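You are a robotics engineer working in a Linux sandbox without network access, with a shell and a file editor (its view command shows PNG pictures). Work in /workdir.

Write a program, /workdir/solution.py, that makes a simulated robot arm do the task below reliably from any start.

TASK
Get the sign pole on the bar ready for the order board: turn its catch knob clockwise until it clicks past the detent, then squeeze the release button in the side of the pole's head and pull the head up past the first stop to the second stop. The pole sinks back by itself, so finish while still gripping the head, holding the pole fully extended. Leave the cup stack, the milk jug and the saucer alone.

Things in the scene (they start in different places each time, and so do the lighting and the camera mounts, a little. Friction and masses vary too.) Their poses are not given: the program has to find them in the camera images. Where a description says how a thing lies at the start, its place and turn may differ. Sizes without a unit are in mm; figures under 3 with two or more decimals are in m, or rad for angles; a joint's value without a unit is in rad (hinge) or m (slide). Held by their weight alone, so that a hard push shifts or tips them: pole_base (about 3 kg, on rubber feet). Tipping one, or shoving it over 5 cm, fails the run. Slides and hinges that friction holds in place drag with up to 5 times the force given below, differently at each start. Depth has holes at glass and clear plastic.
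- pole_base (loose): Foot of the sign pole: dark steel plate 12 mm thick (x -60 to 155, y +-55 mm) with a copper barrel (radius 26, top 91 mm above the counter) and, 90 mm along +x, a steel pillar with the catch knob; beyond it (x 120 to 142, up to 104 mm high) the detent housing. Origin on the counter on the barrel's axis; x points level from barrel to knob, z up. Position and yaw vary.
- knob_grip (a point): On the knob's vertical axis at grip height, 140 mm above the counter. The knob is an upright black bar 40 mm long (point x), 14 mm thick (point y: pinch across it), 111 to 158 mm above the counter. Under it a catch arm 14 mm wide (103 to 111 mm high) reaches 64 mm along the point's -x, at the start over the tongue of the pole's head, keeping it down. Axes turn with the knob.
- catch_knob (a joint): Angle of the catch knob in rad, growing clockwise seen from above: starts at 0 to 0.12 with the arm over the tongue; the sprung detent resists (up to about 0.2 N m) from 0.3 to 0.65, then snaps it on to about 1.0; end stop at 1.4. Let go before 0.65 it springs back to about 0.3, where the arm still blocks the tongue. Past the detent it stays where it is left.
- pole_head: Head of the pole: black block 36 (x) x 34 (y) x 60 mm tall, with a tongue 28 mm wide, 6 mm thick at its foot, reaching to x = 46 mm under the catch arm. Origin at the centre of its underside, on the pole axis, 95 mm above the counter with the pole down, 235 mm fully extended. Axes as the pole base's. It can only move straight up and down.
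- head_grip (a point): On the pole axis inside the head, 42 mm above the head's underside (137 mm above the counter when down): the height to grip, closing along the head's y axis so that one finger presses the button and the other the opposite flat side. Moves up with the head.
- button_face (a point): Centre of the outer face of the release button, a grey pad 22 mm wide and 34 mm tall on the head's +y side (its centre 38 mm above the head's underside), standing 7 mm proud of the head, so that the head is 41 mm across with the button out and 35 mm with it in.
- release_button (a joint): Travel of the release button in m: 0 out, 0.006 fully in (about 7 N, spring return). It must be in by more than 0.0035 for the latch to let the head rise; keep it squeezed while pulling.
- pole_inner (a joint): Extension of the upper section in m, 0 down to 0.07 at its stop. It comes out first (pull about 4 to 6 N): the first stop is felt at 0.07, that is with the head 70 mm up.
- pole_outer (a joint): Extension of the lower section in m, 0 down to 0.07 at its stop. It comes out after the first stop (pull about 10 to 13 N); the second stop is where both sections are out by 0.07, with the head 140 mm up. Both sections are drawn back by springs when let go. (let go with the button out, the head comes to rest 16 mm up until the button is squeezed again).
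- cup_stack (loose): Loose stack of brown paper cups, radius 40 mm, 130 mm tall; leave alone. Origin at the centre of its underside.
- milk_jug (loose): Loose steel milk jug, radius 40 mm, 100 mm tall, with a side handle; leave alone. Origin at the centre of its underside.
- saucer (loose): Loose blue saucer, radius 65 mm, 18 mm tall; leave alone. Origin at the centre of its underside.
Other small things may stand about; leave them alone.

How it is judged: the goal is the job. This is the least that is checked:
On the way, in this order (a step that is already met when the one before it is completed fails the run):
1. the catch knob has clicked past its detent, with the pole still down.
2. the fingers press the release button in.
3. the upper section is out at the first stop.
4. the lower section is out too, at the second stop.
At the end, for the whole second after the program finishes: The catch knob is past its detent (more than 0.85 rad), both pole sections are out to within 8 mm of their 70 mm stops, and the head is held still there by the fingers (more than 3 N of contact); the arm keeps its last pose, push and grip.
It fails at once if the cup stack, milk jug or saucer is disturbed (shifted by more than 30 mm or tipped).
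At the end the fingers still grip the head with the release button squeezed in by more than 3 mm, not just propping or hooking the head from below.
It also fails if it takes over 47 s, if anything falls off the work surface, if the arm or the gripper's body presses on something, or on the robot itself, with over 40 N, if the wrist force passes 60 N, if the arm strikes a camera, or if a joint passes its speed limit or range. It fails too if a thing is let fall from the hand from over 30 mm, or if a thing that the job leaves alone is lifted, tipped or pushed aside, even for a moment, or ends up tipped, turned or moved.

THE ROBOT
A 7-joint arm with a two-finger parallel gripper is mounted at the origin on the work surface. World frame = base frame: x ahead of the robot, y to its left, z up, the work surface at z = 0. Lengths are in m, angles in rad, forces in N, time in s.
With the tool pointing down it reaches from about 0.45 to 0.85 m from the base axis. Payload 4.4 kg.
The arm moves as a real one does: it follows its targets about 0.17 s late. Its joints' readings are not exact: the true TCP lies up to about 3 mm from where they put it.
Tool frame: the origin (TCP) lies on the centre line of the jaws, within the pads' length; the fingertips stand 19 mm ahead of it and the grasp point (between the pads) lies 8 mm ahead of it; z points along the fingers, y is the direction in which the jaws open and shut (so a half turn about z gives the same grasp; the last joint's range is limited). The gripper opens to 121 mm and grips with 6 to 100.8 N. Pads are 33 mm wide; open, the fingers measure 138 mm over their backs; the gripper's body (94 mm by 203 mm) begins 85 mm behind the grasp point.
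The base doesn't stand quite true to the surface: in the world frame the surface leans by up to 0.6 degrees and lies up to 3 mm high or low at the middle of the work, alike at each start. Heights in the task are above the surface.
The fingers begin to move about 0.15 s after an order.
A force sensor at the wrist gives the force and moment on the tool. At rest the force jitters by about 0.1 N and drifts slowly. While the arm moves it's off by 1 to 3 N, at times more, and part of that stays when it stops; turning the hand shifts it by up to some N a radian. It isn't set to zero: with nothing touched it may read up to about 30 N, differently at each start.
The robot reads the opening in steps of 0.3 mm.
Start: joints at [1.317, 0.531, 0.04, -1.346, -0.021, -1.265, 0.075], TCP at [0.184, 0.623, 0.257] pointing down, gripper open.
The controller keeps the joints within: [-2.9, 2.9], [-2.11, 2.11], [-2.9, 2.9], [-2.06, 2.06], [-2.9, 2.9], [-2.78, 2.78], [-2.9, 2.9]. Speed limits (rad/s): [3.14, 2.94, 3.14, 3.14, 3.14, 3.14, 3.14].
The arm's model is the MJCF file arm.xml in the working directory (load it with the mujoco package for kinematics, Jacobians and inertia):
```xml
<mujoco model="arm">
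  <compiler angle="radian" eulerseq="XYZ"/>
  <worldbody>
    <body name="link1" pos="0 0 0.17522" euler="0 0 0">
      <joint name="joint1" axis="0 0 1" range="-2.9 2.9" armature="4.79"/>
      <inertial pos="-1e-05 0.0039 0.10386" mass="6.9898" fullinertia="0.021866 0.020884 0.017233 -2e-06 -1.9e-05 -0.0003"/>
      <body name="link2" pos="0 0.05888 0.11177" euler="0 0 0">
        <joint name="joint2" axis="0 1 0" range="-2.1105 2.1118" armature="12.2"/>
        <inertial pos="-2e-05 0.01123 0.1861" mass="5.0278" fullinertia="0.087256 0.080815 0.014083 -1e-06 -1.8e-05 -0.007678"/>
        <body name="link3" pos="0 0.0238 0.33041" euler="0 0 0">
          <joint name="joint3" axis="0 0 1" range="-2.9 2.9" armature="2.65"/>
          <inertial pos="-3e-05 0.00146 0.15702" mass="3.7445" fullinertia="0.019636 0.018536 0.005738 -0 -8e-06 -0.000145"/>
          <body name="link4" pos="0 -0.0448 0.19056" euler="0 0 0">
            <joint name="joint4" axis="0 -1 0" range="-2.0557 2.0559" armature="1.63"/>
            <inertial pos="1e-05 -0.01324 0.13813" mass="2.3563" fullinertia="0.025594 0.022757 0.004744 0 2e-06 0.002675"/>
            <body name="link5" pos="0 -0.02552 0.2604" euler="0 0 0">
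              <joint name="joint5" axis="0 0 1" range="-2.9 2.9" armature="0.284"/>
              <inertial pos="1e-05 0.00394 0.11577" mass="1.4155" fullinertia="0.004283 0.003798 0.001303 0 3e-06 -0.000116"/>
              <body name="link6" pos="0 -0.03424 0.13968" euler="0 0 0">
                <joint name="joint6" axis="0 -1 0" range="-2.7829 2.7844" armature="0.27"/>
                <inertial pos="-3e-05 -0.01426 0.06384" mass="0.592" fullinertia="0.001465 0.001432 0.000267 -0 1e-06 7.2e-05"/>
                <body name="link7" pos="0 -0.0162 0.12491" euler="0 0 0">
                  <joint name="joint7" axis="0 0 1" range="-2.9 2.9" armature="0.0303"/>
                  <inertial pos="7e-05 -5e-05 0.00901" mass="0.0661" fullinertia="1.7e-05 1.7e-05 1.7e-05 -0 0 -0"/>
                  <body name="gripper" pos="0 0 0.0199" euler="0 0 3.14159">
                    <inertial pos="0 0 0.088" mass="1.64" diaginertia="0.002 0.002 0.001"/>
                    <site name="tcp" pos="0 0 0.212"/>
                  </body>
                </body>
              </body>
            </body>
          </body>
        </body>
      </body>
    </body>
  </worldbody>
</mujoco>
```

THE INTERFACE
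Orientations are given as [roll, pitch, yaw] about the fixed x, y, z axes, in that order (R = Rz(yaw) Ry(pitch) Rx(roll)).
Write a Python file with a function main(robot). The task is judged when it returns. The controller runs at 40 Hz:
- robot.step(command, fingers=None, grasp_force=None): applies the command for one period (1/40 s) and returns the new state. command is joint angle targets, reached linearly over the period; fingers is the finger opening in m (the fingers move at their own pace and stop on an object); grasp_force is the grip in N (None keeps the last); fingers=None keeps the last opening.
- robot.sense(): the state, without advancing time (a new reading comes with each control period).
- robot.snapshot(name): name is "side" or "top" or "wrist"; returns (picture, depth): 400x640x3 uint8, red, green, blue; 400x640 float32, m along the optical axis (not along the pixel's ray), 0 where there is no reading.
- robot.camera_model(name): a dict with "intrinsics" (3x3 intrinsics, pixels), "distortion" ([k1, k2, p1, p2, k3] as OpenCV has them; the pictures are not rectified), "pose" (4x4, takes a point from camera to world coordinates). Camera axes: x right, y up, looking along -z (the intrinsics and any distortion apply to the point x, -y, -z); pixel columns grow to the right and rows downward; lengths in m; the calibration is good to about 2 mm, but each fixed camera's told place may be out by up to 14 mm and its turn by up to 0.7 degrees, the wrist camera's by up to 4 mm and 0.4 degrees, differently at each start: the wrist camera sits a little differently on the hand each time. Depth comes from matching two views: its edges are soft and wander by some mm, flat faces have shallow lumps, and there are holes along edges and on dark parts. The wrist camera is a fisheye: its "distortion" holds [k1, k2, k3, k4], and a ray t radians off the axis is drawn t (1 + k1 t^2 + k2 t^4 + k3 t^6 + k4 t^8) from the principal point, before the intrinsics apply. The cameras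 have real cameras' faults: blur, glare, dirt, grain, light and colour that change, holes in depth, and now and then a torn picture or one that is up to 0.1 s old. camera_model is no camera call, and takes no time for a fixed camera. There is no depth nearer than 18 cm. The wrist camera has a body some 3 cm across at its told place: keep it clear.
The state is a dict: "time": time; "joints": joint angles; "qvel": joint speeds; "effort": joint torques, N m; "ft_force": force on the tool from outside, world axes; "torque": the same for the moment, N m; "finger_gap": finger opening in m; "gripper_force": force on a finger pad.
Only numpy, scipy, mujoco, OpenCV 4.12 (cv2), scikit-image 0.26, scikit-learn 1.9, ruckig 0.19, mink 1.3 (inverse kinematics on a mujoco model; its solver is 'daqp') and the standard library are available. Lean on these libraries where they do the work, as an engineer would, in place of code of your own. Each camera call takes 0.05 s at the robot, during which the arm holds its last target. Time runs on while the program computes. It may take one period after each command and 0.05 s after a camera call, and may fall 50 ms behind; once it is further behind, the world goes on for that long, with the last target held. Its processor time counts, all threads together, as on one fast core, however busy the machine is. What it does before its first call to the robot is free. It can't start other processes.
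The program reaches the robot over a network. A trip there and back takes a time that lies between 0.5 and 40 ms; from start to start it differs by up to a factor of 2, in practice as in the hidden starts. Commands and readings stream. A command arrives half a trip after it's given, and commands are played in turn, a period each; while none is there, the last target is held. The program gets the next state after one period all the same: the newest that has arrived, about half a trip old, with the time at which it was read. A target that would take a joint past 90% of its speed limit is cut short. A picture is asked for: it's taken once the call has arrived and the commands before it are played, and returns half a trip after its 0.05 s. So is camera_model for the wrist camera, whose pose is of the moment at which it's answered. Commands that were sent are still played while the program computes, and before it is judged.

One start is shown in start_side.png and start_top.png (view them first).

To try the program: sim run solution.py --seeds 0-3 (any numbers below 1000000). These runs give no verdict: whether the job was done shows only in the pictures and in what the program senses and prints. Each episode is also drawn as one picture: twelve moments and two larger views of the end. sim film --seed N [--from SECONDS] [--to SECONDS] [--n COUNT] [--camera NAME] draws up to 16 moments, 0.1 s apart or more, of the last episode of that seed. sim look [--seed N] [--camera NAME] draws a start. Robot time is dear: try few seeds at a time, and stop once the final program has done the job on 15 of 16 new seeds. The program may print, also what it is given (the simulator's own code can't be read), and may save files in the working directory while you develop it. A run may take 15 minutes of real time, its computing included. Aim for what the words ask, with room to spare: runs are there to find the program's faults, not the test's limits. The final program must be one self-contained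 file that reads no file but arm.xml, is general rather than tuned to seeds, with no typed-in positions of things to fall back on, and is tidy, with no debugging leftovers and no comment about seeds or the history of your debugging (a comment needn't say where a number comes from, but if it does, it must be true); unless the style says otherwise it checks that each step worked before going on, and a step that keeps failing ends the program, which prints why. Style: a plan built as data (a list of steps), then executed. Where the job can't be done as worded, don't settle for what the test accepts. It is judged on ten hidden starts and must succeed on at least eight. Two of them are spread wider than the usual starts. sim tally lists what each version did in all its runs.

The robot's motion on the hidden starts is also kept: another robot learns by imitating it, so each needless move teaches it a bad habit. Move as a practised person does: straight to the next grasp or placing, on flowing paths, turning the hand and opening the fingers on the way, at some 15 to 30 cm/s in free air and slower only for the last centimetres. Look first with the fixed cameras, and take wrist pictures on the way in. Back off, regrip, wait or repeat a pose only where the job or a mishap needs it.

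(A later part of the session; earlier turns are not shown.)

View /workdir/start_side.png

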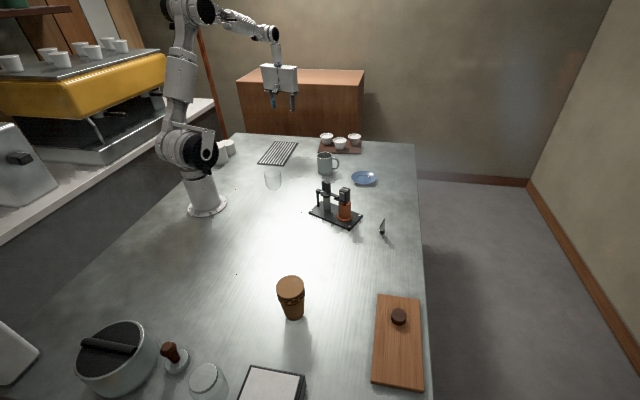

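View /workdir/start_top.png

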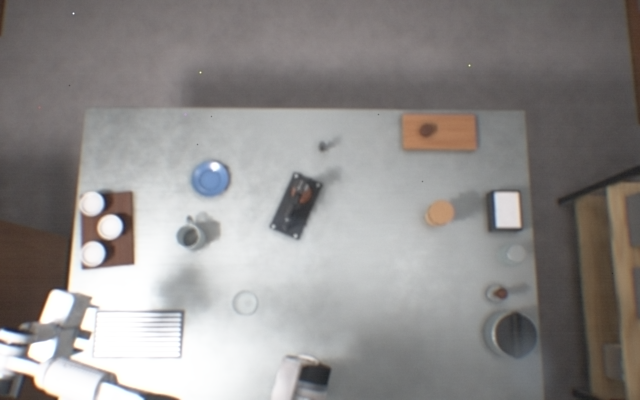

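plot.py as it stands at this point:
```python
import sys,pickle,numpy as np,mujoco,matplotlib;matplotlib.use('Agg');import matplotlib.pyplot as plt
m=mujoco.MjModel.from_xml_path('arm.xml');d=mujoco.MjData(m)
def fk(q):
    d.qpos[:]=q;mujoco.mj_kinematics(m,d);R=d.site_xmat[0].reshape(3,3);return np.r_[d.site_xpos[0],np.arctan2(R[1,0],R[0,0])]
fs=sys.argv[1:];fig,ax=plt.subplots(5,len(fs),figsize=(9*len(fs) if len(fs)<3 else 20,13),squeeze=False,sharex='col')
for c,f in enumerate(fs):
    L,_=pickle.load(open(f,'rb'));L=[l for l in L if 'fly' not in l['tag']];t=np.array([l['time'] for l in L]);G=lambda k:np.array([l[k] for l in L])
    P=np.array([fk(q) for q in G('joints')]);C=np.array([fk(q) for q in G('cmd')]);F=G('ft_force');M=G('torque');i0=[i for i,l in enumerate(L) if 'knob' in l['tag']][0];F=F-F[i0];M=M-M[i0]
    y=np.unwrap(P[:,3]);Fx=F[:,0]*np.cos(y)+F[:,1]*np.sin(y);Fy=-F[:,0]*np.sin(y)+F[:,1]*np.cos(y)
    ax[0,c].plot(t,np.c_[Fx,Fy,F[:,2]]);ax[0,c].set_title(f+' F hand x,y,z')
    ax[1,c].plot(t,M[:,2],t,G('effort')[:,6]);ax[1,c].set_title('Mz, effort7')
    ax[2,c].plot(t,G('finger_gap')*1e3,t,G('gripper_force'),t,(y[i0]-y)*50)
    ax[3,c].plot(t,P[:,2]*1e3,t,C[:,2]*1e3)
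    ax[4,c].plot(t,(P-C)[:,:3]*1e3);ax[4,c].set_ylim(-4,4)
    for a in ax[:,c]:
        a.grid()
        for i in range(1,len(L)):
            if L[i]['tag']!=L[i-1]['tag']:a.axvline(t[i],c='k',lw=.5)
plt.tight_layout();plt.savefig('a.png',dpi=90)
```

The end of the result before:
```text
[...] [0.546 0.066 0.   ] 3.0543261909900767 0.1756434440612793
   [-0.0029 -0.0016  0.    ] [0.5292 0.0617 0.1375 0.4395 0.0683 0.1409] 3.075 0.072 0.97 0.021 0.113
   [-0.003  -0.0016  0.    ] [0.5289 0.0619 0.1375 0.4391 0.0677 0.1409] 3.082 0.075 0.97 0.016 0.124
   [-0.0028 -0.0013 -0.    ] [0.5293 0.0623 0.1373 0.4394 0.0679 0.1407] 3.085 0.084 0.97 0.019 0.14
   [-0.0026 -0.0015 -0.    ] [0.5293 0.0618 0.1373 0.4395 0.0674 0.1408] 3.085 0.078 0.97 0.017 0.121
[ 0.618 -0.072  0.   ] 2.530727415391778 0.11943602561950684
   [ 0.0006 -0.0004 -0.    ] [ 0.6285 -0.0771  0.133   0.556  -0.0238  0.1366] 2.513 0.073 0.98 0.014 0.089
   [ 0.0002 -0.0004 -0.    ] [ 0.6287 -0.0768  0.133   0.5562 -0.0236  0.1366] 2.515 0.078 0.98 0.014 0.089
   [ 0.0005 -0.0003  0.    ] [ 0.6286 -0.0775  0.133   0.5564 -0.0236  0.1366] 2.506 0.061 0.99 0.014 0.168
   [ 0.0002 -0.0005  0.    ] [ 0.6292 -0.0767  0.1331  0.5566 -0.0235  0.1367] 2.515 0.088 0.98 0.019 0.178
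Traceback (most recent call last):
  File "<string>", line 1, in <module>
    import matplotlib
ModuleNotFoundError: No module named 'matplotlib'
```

```bash
cd /workdir; cat > plot.py <<'E'
import sys,pickle,numpy as np,mujoco,cv2
m=mujoco.MjModel.from_xml_path('arm.xml');d=mujoco.MjData(m)
def fk(q):
    d.qpos[:]=q;mujoco.mj_kinematics(m,d);R=d.site_xmat[0].reshape(3,3);return np.r_[d.site_xpos[0],np.arctan2(R[1,0],R[0,0])]
COL=[(0,0,220),(0,150,0),(220,0,0),(0,0,0)]
def panel(t,Y,title,marks,W,H=230,lim=None):
    v=np.full((H,W,3),255,'u1');lo,hi=lim or (Y.min(),Y.max());X=lambda a:(45+(a-t[0])/(t[-1]-t[0])*(W-50));Z=lambda a:H-12-(a-lo)/(hi-lo+1e-9)*(H-24)
    st=10**np.floor(np.log10((hi-lo)/3));st*=[1,2,5][int(np.searchsorted([8,16],(hi-lo)/st))]
    for g in np.arange(np.ceil(lo/st),hi/st)*st:cv2.line(v,(45,int(Z(g))),(W,int(Z(g))),(220,)*3);cv2.putText(v,'%g'%round(g,3),(0,int(Z(g))+4),0,.4,(0,0,0))
    for g in np.arange(np.ceil(t[0]),t[-1]):cv2.line(v,(int(X(g)),0),(int(X(g)),H),(230,)*3);cv2.putText(v,'%g'%g,(int(X(g)),H-2),0,.4,(0,0,0))
    for g in marks:cv2.line(v,(int(X(g)),0),(int(X(g)),H),(120,)*3)
    for y,c in zip(Y.T,COL):cv2.polylines(v,[np.int32(np.c_[X(t),Z(y)])],False,c,1,cv2.LINE_AA)
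    cv2.putText(v,title,(50,12),0,.45,(0,0,0));return v
def load(f):
    L,_=pickle.load(open(f,'rb'));L=[l for l in L if 'fly' not in l['tag']];G=lambda k:np.array([l[k] for l in L]);t=G('time')
    P=np.array([fk(q) for q in G('joints')]);C=np.array([fk(q) for q in G('cmd')]);F=G('ft_force');M=G('torque');i0=[i for i,l in enumerate(L) if 'knob' in l['tag']][0];F=F-F[i0];M=M-M[i0]
    y=np.unwrap(P[:,3]);Fh=np.c_[F[:,0]*np.cos(y)+F[:,1]*np.sin(y),-F[:,0]*np.sin(y)+F[:,1]*np.cos(y),F[:,2]]
    return L,G,t,P,C,Fh,M,y[i0]-y
if __name__=='__main__':
  fs=sys.argv[1:];cols=[];W=min(1500,1900//len(fs))
  for f in fs:
    L,G,t,P,C,Fh,M,y=load(f)
    mk=[t[i] for i in range(1,len(L)) if L[i]['tag']!=L[i-1]['tag']]
    cols.append(np.vstack([panel(t,Fh,f+' F hand x(r) y(g) z(b)',mk,W,380),panel(t,M[:,2:],'Mz',mk,W),panel(t,np.c_[G('finger_gap')*1e3,G('gripper_force'),y*50],'gap, grip, turn*50',mk,W),panel(t,np.c_[P[:,2],C[:,2]]*1e3,'z',mk,W),panel(t,(P-C)[:,:3]*1e3,'err',mk,W,lim=(-3,3))]))
  cv2.imwrite('a.png',np.hstack(cols))
E
cat > go.sh <<'E'
cat solution.py wrap.py > dev.py; sim run dev.py --seeds $1 | tee last.txt; python plot.py $(grep -o 'runs/[0-9]*.pkl' last.txt | head -4)
E
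bash go.sh 4,5
```

View /workdir/a.png

```text
seed 4: ran (15.04 s, 0.12 s of it while the program computed)
  peaks (forces smoothed over 0.04 s; joint_speed as a share of its limit): {'wrist_N': 28.1, 'joint_speed': 0.42}
  printed:
    fit [ 0.6276723  -0.07638216 -0.0040364 ] 2.5109073445073316 0.07897734327181956 0.9835018626929217 [ 2.25694007e-04 -2.61433392e-04 -1.12720269e-08]
    runs/50323.pkl
seed 5: ran (14.02 s, 0.06 s of it while the program computed)
  peaks (forces smoothed over 0.04 s; joint_speed as a share of its limit): {'wrist_N': 28.3, 'joint_speed': 0.43}
  printed:
    fit [ 0.52160433  0.19185561 -0.00132292] 2.7471210218164903 0.01368544140692326 0.9794019933554817 [ 1.85210394e-03 -1.88872290e-03 -1.23702546e-07]
    runs/64346.pkl
seed 4 drawn, picture: /workdir/pics/film_9_4.png
seed 5 drawn, picture: /workdir/pics/film_9_5.png
2 run
```

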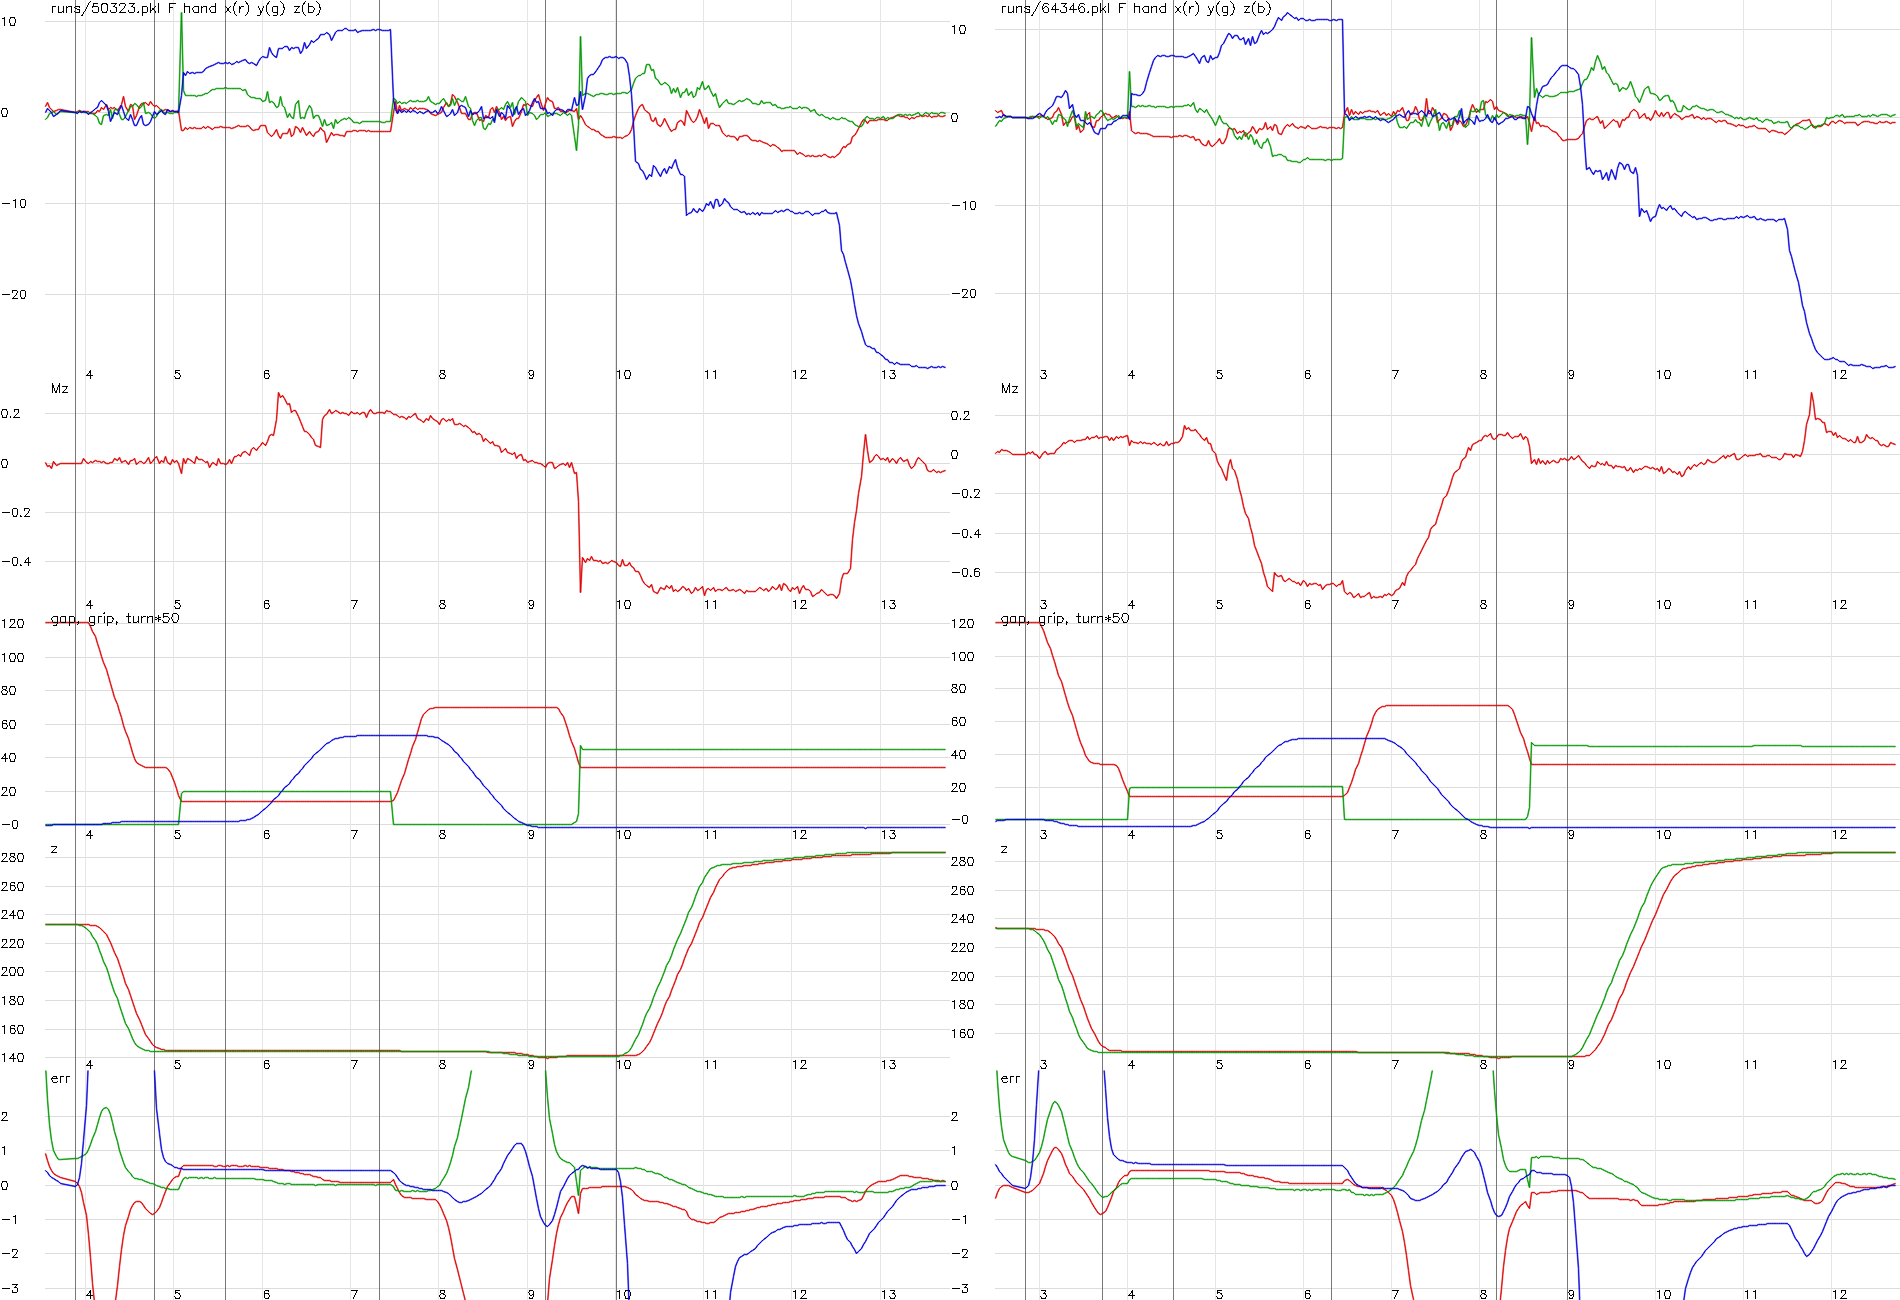

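View /workdir/pics/film_9_4.png

```bash
cd /workdir; cat > z.py <<'E'
from plot import *
np.set_printoptions(precision=2,suppress=True,linewidth=170)
for f in sys.argv[1:]:
    L,G,t,P,C,Fh,M,y=load(f);i0=[i for i,l in enumerate(L) if 'pull' in l['tag']][0]
    for i in range(i0-1,len(L),2):print(round(t[i],2),np.array([C[i,2]-C[i0-1,2],P[i,2]-P[i0-1,2],L[i]['finger_gap']])*1e3,Fh[i],M[i])
E
python z.py runs/50323.pkl
```

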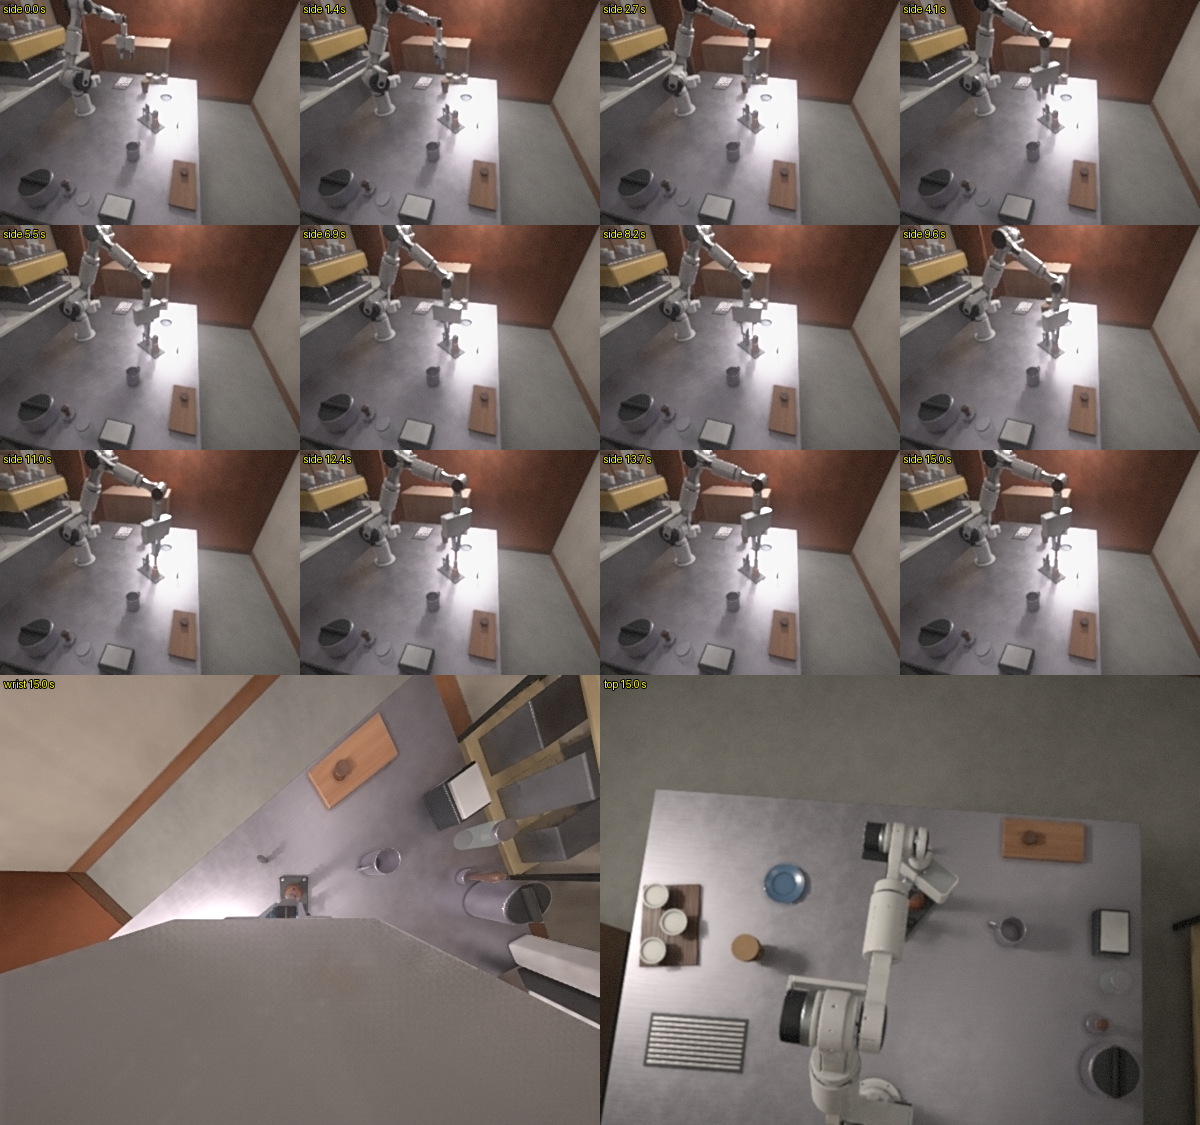

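```text
9.98 [ 0.    0.   34.03] [-2.63  1.99  6.03] [ 0.16  0.62 -0.4 ]
10.03 [ 0.1   0.   34.03] [-2.79  2.11  5.95] [ 0.16  0.65 -0.41]
10.08 [ 0.81  0.   34.03] [-2.86  2.14  5.97] [ 0.16  0.63 -0.39]
10.13 [ 2.74  0.01 34.03] [-2.58  2.13  5.41] [ 0.17  0.56 -0.41]
10.18 [ 6.48  0.07 34.03] [-1.88  2.55  1.98] [ 0.09  0.35 -0.42]
10.23 [12.01  0.26 34.03] [-0.32  3.69 -5.36] [ 0.   -0.17 -0.44]
10.28 [18.75  1.43 34.03] [ 0.75  4.04 -6.25] [ 0.08 -0.49 -0.45]
10.33 [26.09  4.43 34.03] [ 0.37  4.32 -6.84] [ 0.29 -0.6  -0.49]
10.38 [33.53  9.27 34.03] [-0.08  5.23 -6.8 ] [ 0.4  -0.55 -0.5 ]
10.43 [40.96 15.56 34.03] [-1.01  4.73 -5.87] [ 0.37 -0.38 -0.52]
10.48 [48.4  22.72 34.03] [-1.36  3.63 -6.43] [ 0.34 -0.19 -0.53]
10.53 [55.84 30.25 34.03] [-1.2   3.03 -6.45] [ 0.38 -0.03 -0.51]
10.58 [63.28 37.87 34.03] [-1.09  3.2  -6.72] [ 0.38  0.08 -0.5 ]
10.63 [70.72 45.4  34.03] [-2.04  2.04 -6.18] [ 0.36  0.12 -0.49]
10.68 [78.16 52.84 34.03] [-1.86  2.24 -5.18] [ 0.34  0.12 -0.51]
10.73 [85.59 60.24 34.03] [-0.93  1.66 -6.77] [ 0.33  0.15 -0.51]
10.78 [93.03 67.63 34.03] [-1.41  2.21 -6.97] [ 0.28  0.15 -0.5 ]
10.83 [100.47  74.84  34.03] [ -0.26   1.89 -11.14] [ 0.16  0.03 -0.51]
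10.88 [107.91  81.96  34.03] [ -1.15   1.61 -10.54] [ 0.15 -0.07 -0.52]
10.93 [115.25  89.21  34.03] [ -0.4    2.68 -10.93] [ 0.14 -0.08 -0.52]
10.98 [121.99  96.55  34.03] [ -0.58   3.37 -10.87] [ 0.13 -0.06 -0.5 ]
11.03 [127.52 103.89  34.03] [-0.53  2.64 -9.96] [ 0.11 -0.04 -0.51]
11.08 [131.25 111.02  34.03] [-1.19  2.37 -9.8 ] [ 0.13  0.02 -0.51]
11.13 [133.18 117.59  34.03] [-1.4   2.11 -9.56] [ 0.12  0.15 -0.52]
11.18 [133.89 123.17  34.03] [ -1.42   0.55 -10.31] [ 0.13  0.33 -0.51]
11.23 [134.   127.31  34.03] [-2.47  1.2  -9.44] [ 0.12  0.48 -0.51]
11.28 [134.3  130.    34.03] [-2.49  0.95 -9.93] [ 0.13  0.55 -0.52]
11.33 [134.6  131.47  34.03] [ -2.63   0.84 -10.68] [ 0.11  0.55 -0.51]
11.38 [134.9  132.22  34.03] [ -3.07   1.15 -10.66] [ 0.08  0.54 -0.52]
11.43 [135.2  132.67  34.03] [ -2.63   1.19 -10.95] [ 0.06  0.56 -0.52]
11.48 [135.5  133.02  34.03] [ -2.49   1.47 -11.24] [ 0.06  0.58 -0.51]
11.53 [135.8  133.4   34.03] [ -3.     1.26 -11.16] [ 0.08  0.64 -0.52]
11.58 [136.1  133.8   34.03] [ -3.03   1.01 -11.25] [ 0.07  0.7  -0.52]
11.63 [136.4  134.23  34.03] [ -3.09   0.84 -11.26] [ 0.08  0.75 -0.5 ]
11.68 [136.7  134.66  34.03] [ -3.31   1.01 -11.05] [ 0.1   0.81 -0.52]
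11.73 [137.   135.06  34.03] [ -3.56   1.09 -11.07] [ 0.08  0.87 -0.52]
11.78 [137.3  135.45  34.03] [ -3.52   0.81 -11.07] [ 0.09  0.94 -0.5 ]
11.83 [137.6  135.83  34.03] [ -3.89   0.59 -10.98] [ 0.11  0.98 -0.51]
11.88 [137.9  136.17  34.03] [ -4.27   0.43 -10.74] [ 0.12  1.03 -0.51]
11.93 [138.2  136.52  34.03] [ -4.18   0.52 -10.69] [ 0.12  1.07 -0.5 ]
11.98 [138.5  136.84  34.03] [ -4.19   0.67 -10.83] [ 0.13  1.12 -0.52]
12.03 [138.8  137.16  34.03] [ -4.2    0.43 -11.04] [ 0.14  1.17 -0.51]
12.08 [139.1  137.47  34.03] [ -4.44   0.63 -11.01] [ 0.15  1.21 -0.53]
12.13 [139.4  137.79  34.03] [ -4.64   0.52 -11.04] [ 0.14  1.23 -0.49]
12.18 [139.7  138.1   34.03] [ -4.74   0.42 -10.87] [ 0.1   1.28 -0.51]
12.23 [140.   138.41  34.03] [ -4.77   0.18 -11.28] [-0.01  1.32 -0.54]
12.28 [140.3  138.72  34.03] [ -4.86  -0.1  -11.05] [-0.04  1.36 -0.53]
12.33 [140.6  139.03  34.03] [ -4.78  -0.24 -10.89] [-0.09  1.41 -0.51]
12.38 [140.9  139.33  34.03] [ -4.57  -0.6  -10.68] [-0.12  1.44 -0.53]
12.43 [141.2  139.64  34.03] [ -4.91  -0.75 -11.07] [-0.15  1.48 -0.53]
12.48 [141.5  139.94  34.03] [ -4.99  -0.64 -11.14] [-0.15  1.48 -0.53]
12.53 [141.8  140.23  34.03] [ -4.47  -0.77 -12.46] [-0.22  1.47 -0.53]
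12.58 [142.1  140.31  34.03] [ -3.79  -0.68 -15.56] [-0.33  1.28 -0.45]
12.63 [142.4  140.36  34.03] [ -3.54  -0.9  -17.29] [-0.42  1.25 -0.45]
12.68 [142.7  140.44  34.03] [ -2.62  -0.97 -19.63] [-0.55  1.07 -0.31]
12.73 [143.   140.56  34.03] [ -2.19  -1.41 -22.3 ] [-0.67  0.96 -0.19]
12.78 [143.   140.69  34.03] [ -1.06  -1.52 -24.09] [-0.71  0.73 -0.05]
12.83 [143.   140.91  34.03] [ -0.89  -0.57 -25.42] [-0.35  0.45  0.12]
12.88 [143.   141.12  34.03] [ -0.88  -0.62 -25.65] [-0.41  0.32  0.  ]
12.93 [143.   141.29  34.03] [ -0.93  -0.81 -25.95] [-0.4   0.25  0.03]
12.98 [143.   141.43  34.03] [ -0.8   -0.57 -26.32] [-0.44  0.16  0.03]
13.03 [143.   141.58  34.03] [ -0.81  -0.45 -26.76] [-0.48  0.1   0.02]
13.08 [143.   141.76  34.03] [ -0.91  -0.52 -27.13] [-0.5  -0.01  0.02]
13.13 [143.   141.92  34.03] [ -0.52  -0.69 -27.47] [-0.54 -0.1   0.02]
13.18 [143.   142.08  34.03] [ -0.35  -0.32 -27.48] [-0.57 -0.16 -0.  ]
13.23 [143.   142.21  34.03] [ -0.48  -0.27 -27.62] [-0.56 -0.24  0.02]
13.28 [143.   142.31  34.03] [ -0.52  -0.22 -27.61] [-0.56 -0.29  0.01]
13.33 [143.   142.38  34.03] [ -0.8   -0.19 -27.66] [-0.43 -0.33 -0.01]
13.38 [143.   142.41  34.03] [ -0.68  -0.22 -27.87] [-0.53 -0.33 -0.01]
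13.43 [143.   142.44  34.03] [ -0.45  -0.04 -27.98] [-0.56 -0.36  0.02]
13.48 [143.   142.46  34.03] [ -0.41  -0.29 -27.98] [-0.56 -0.38  0.01]
13.53 [143.   142.48  34.03] [ -0.46  -0.15 -28.04] [-0.45 -0.38 -0.03]
13.58 [143.   142.5   34.03] [ -0.52  -0.   -27.87] [-0.48 -0.38 -0.03]
13.63 [143.   142.51  34.03] [ -0.41  -0.09 -27.96] [-0.44 -0.39 -0.04]
13.68 [143.   142.51  34.03] [ -0.49  -0.02 -27.95] [-0.45 -0.4  -0.04]
13.73 [143.   142.52  34.03] [ -0.38  -0.1  -28.01] [-0.45 -0.42 -0.03]
```

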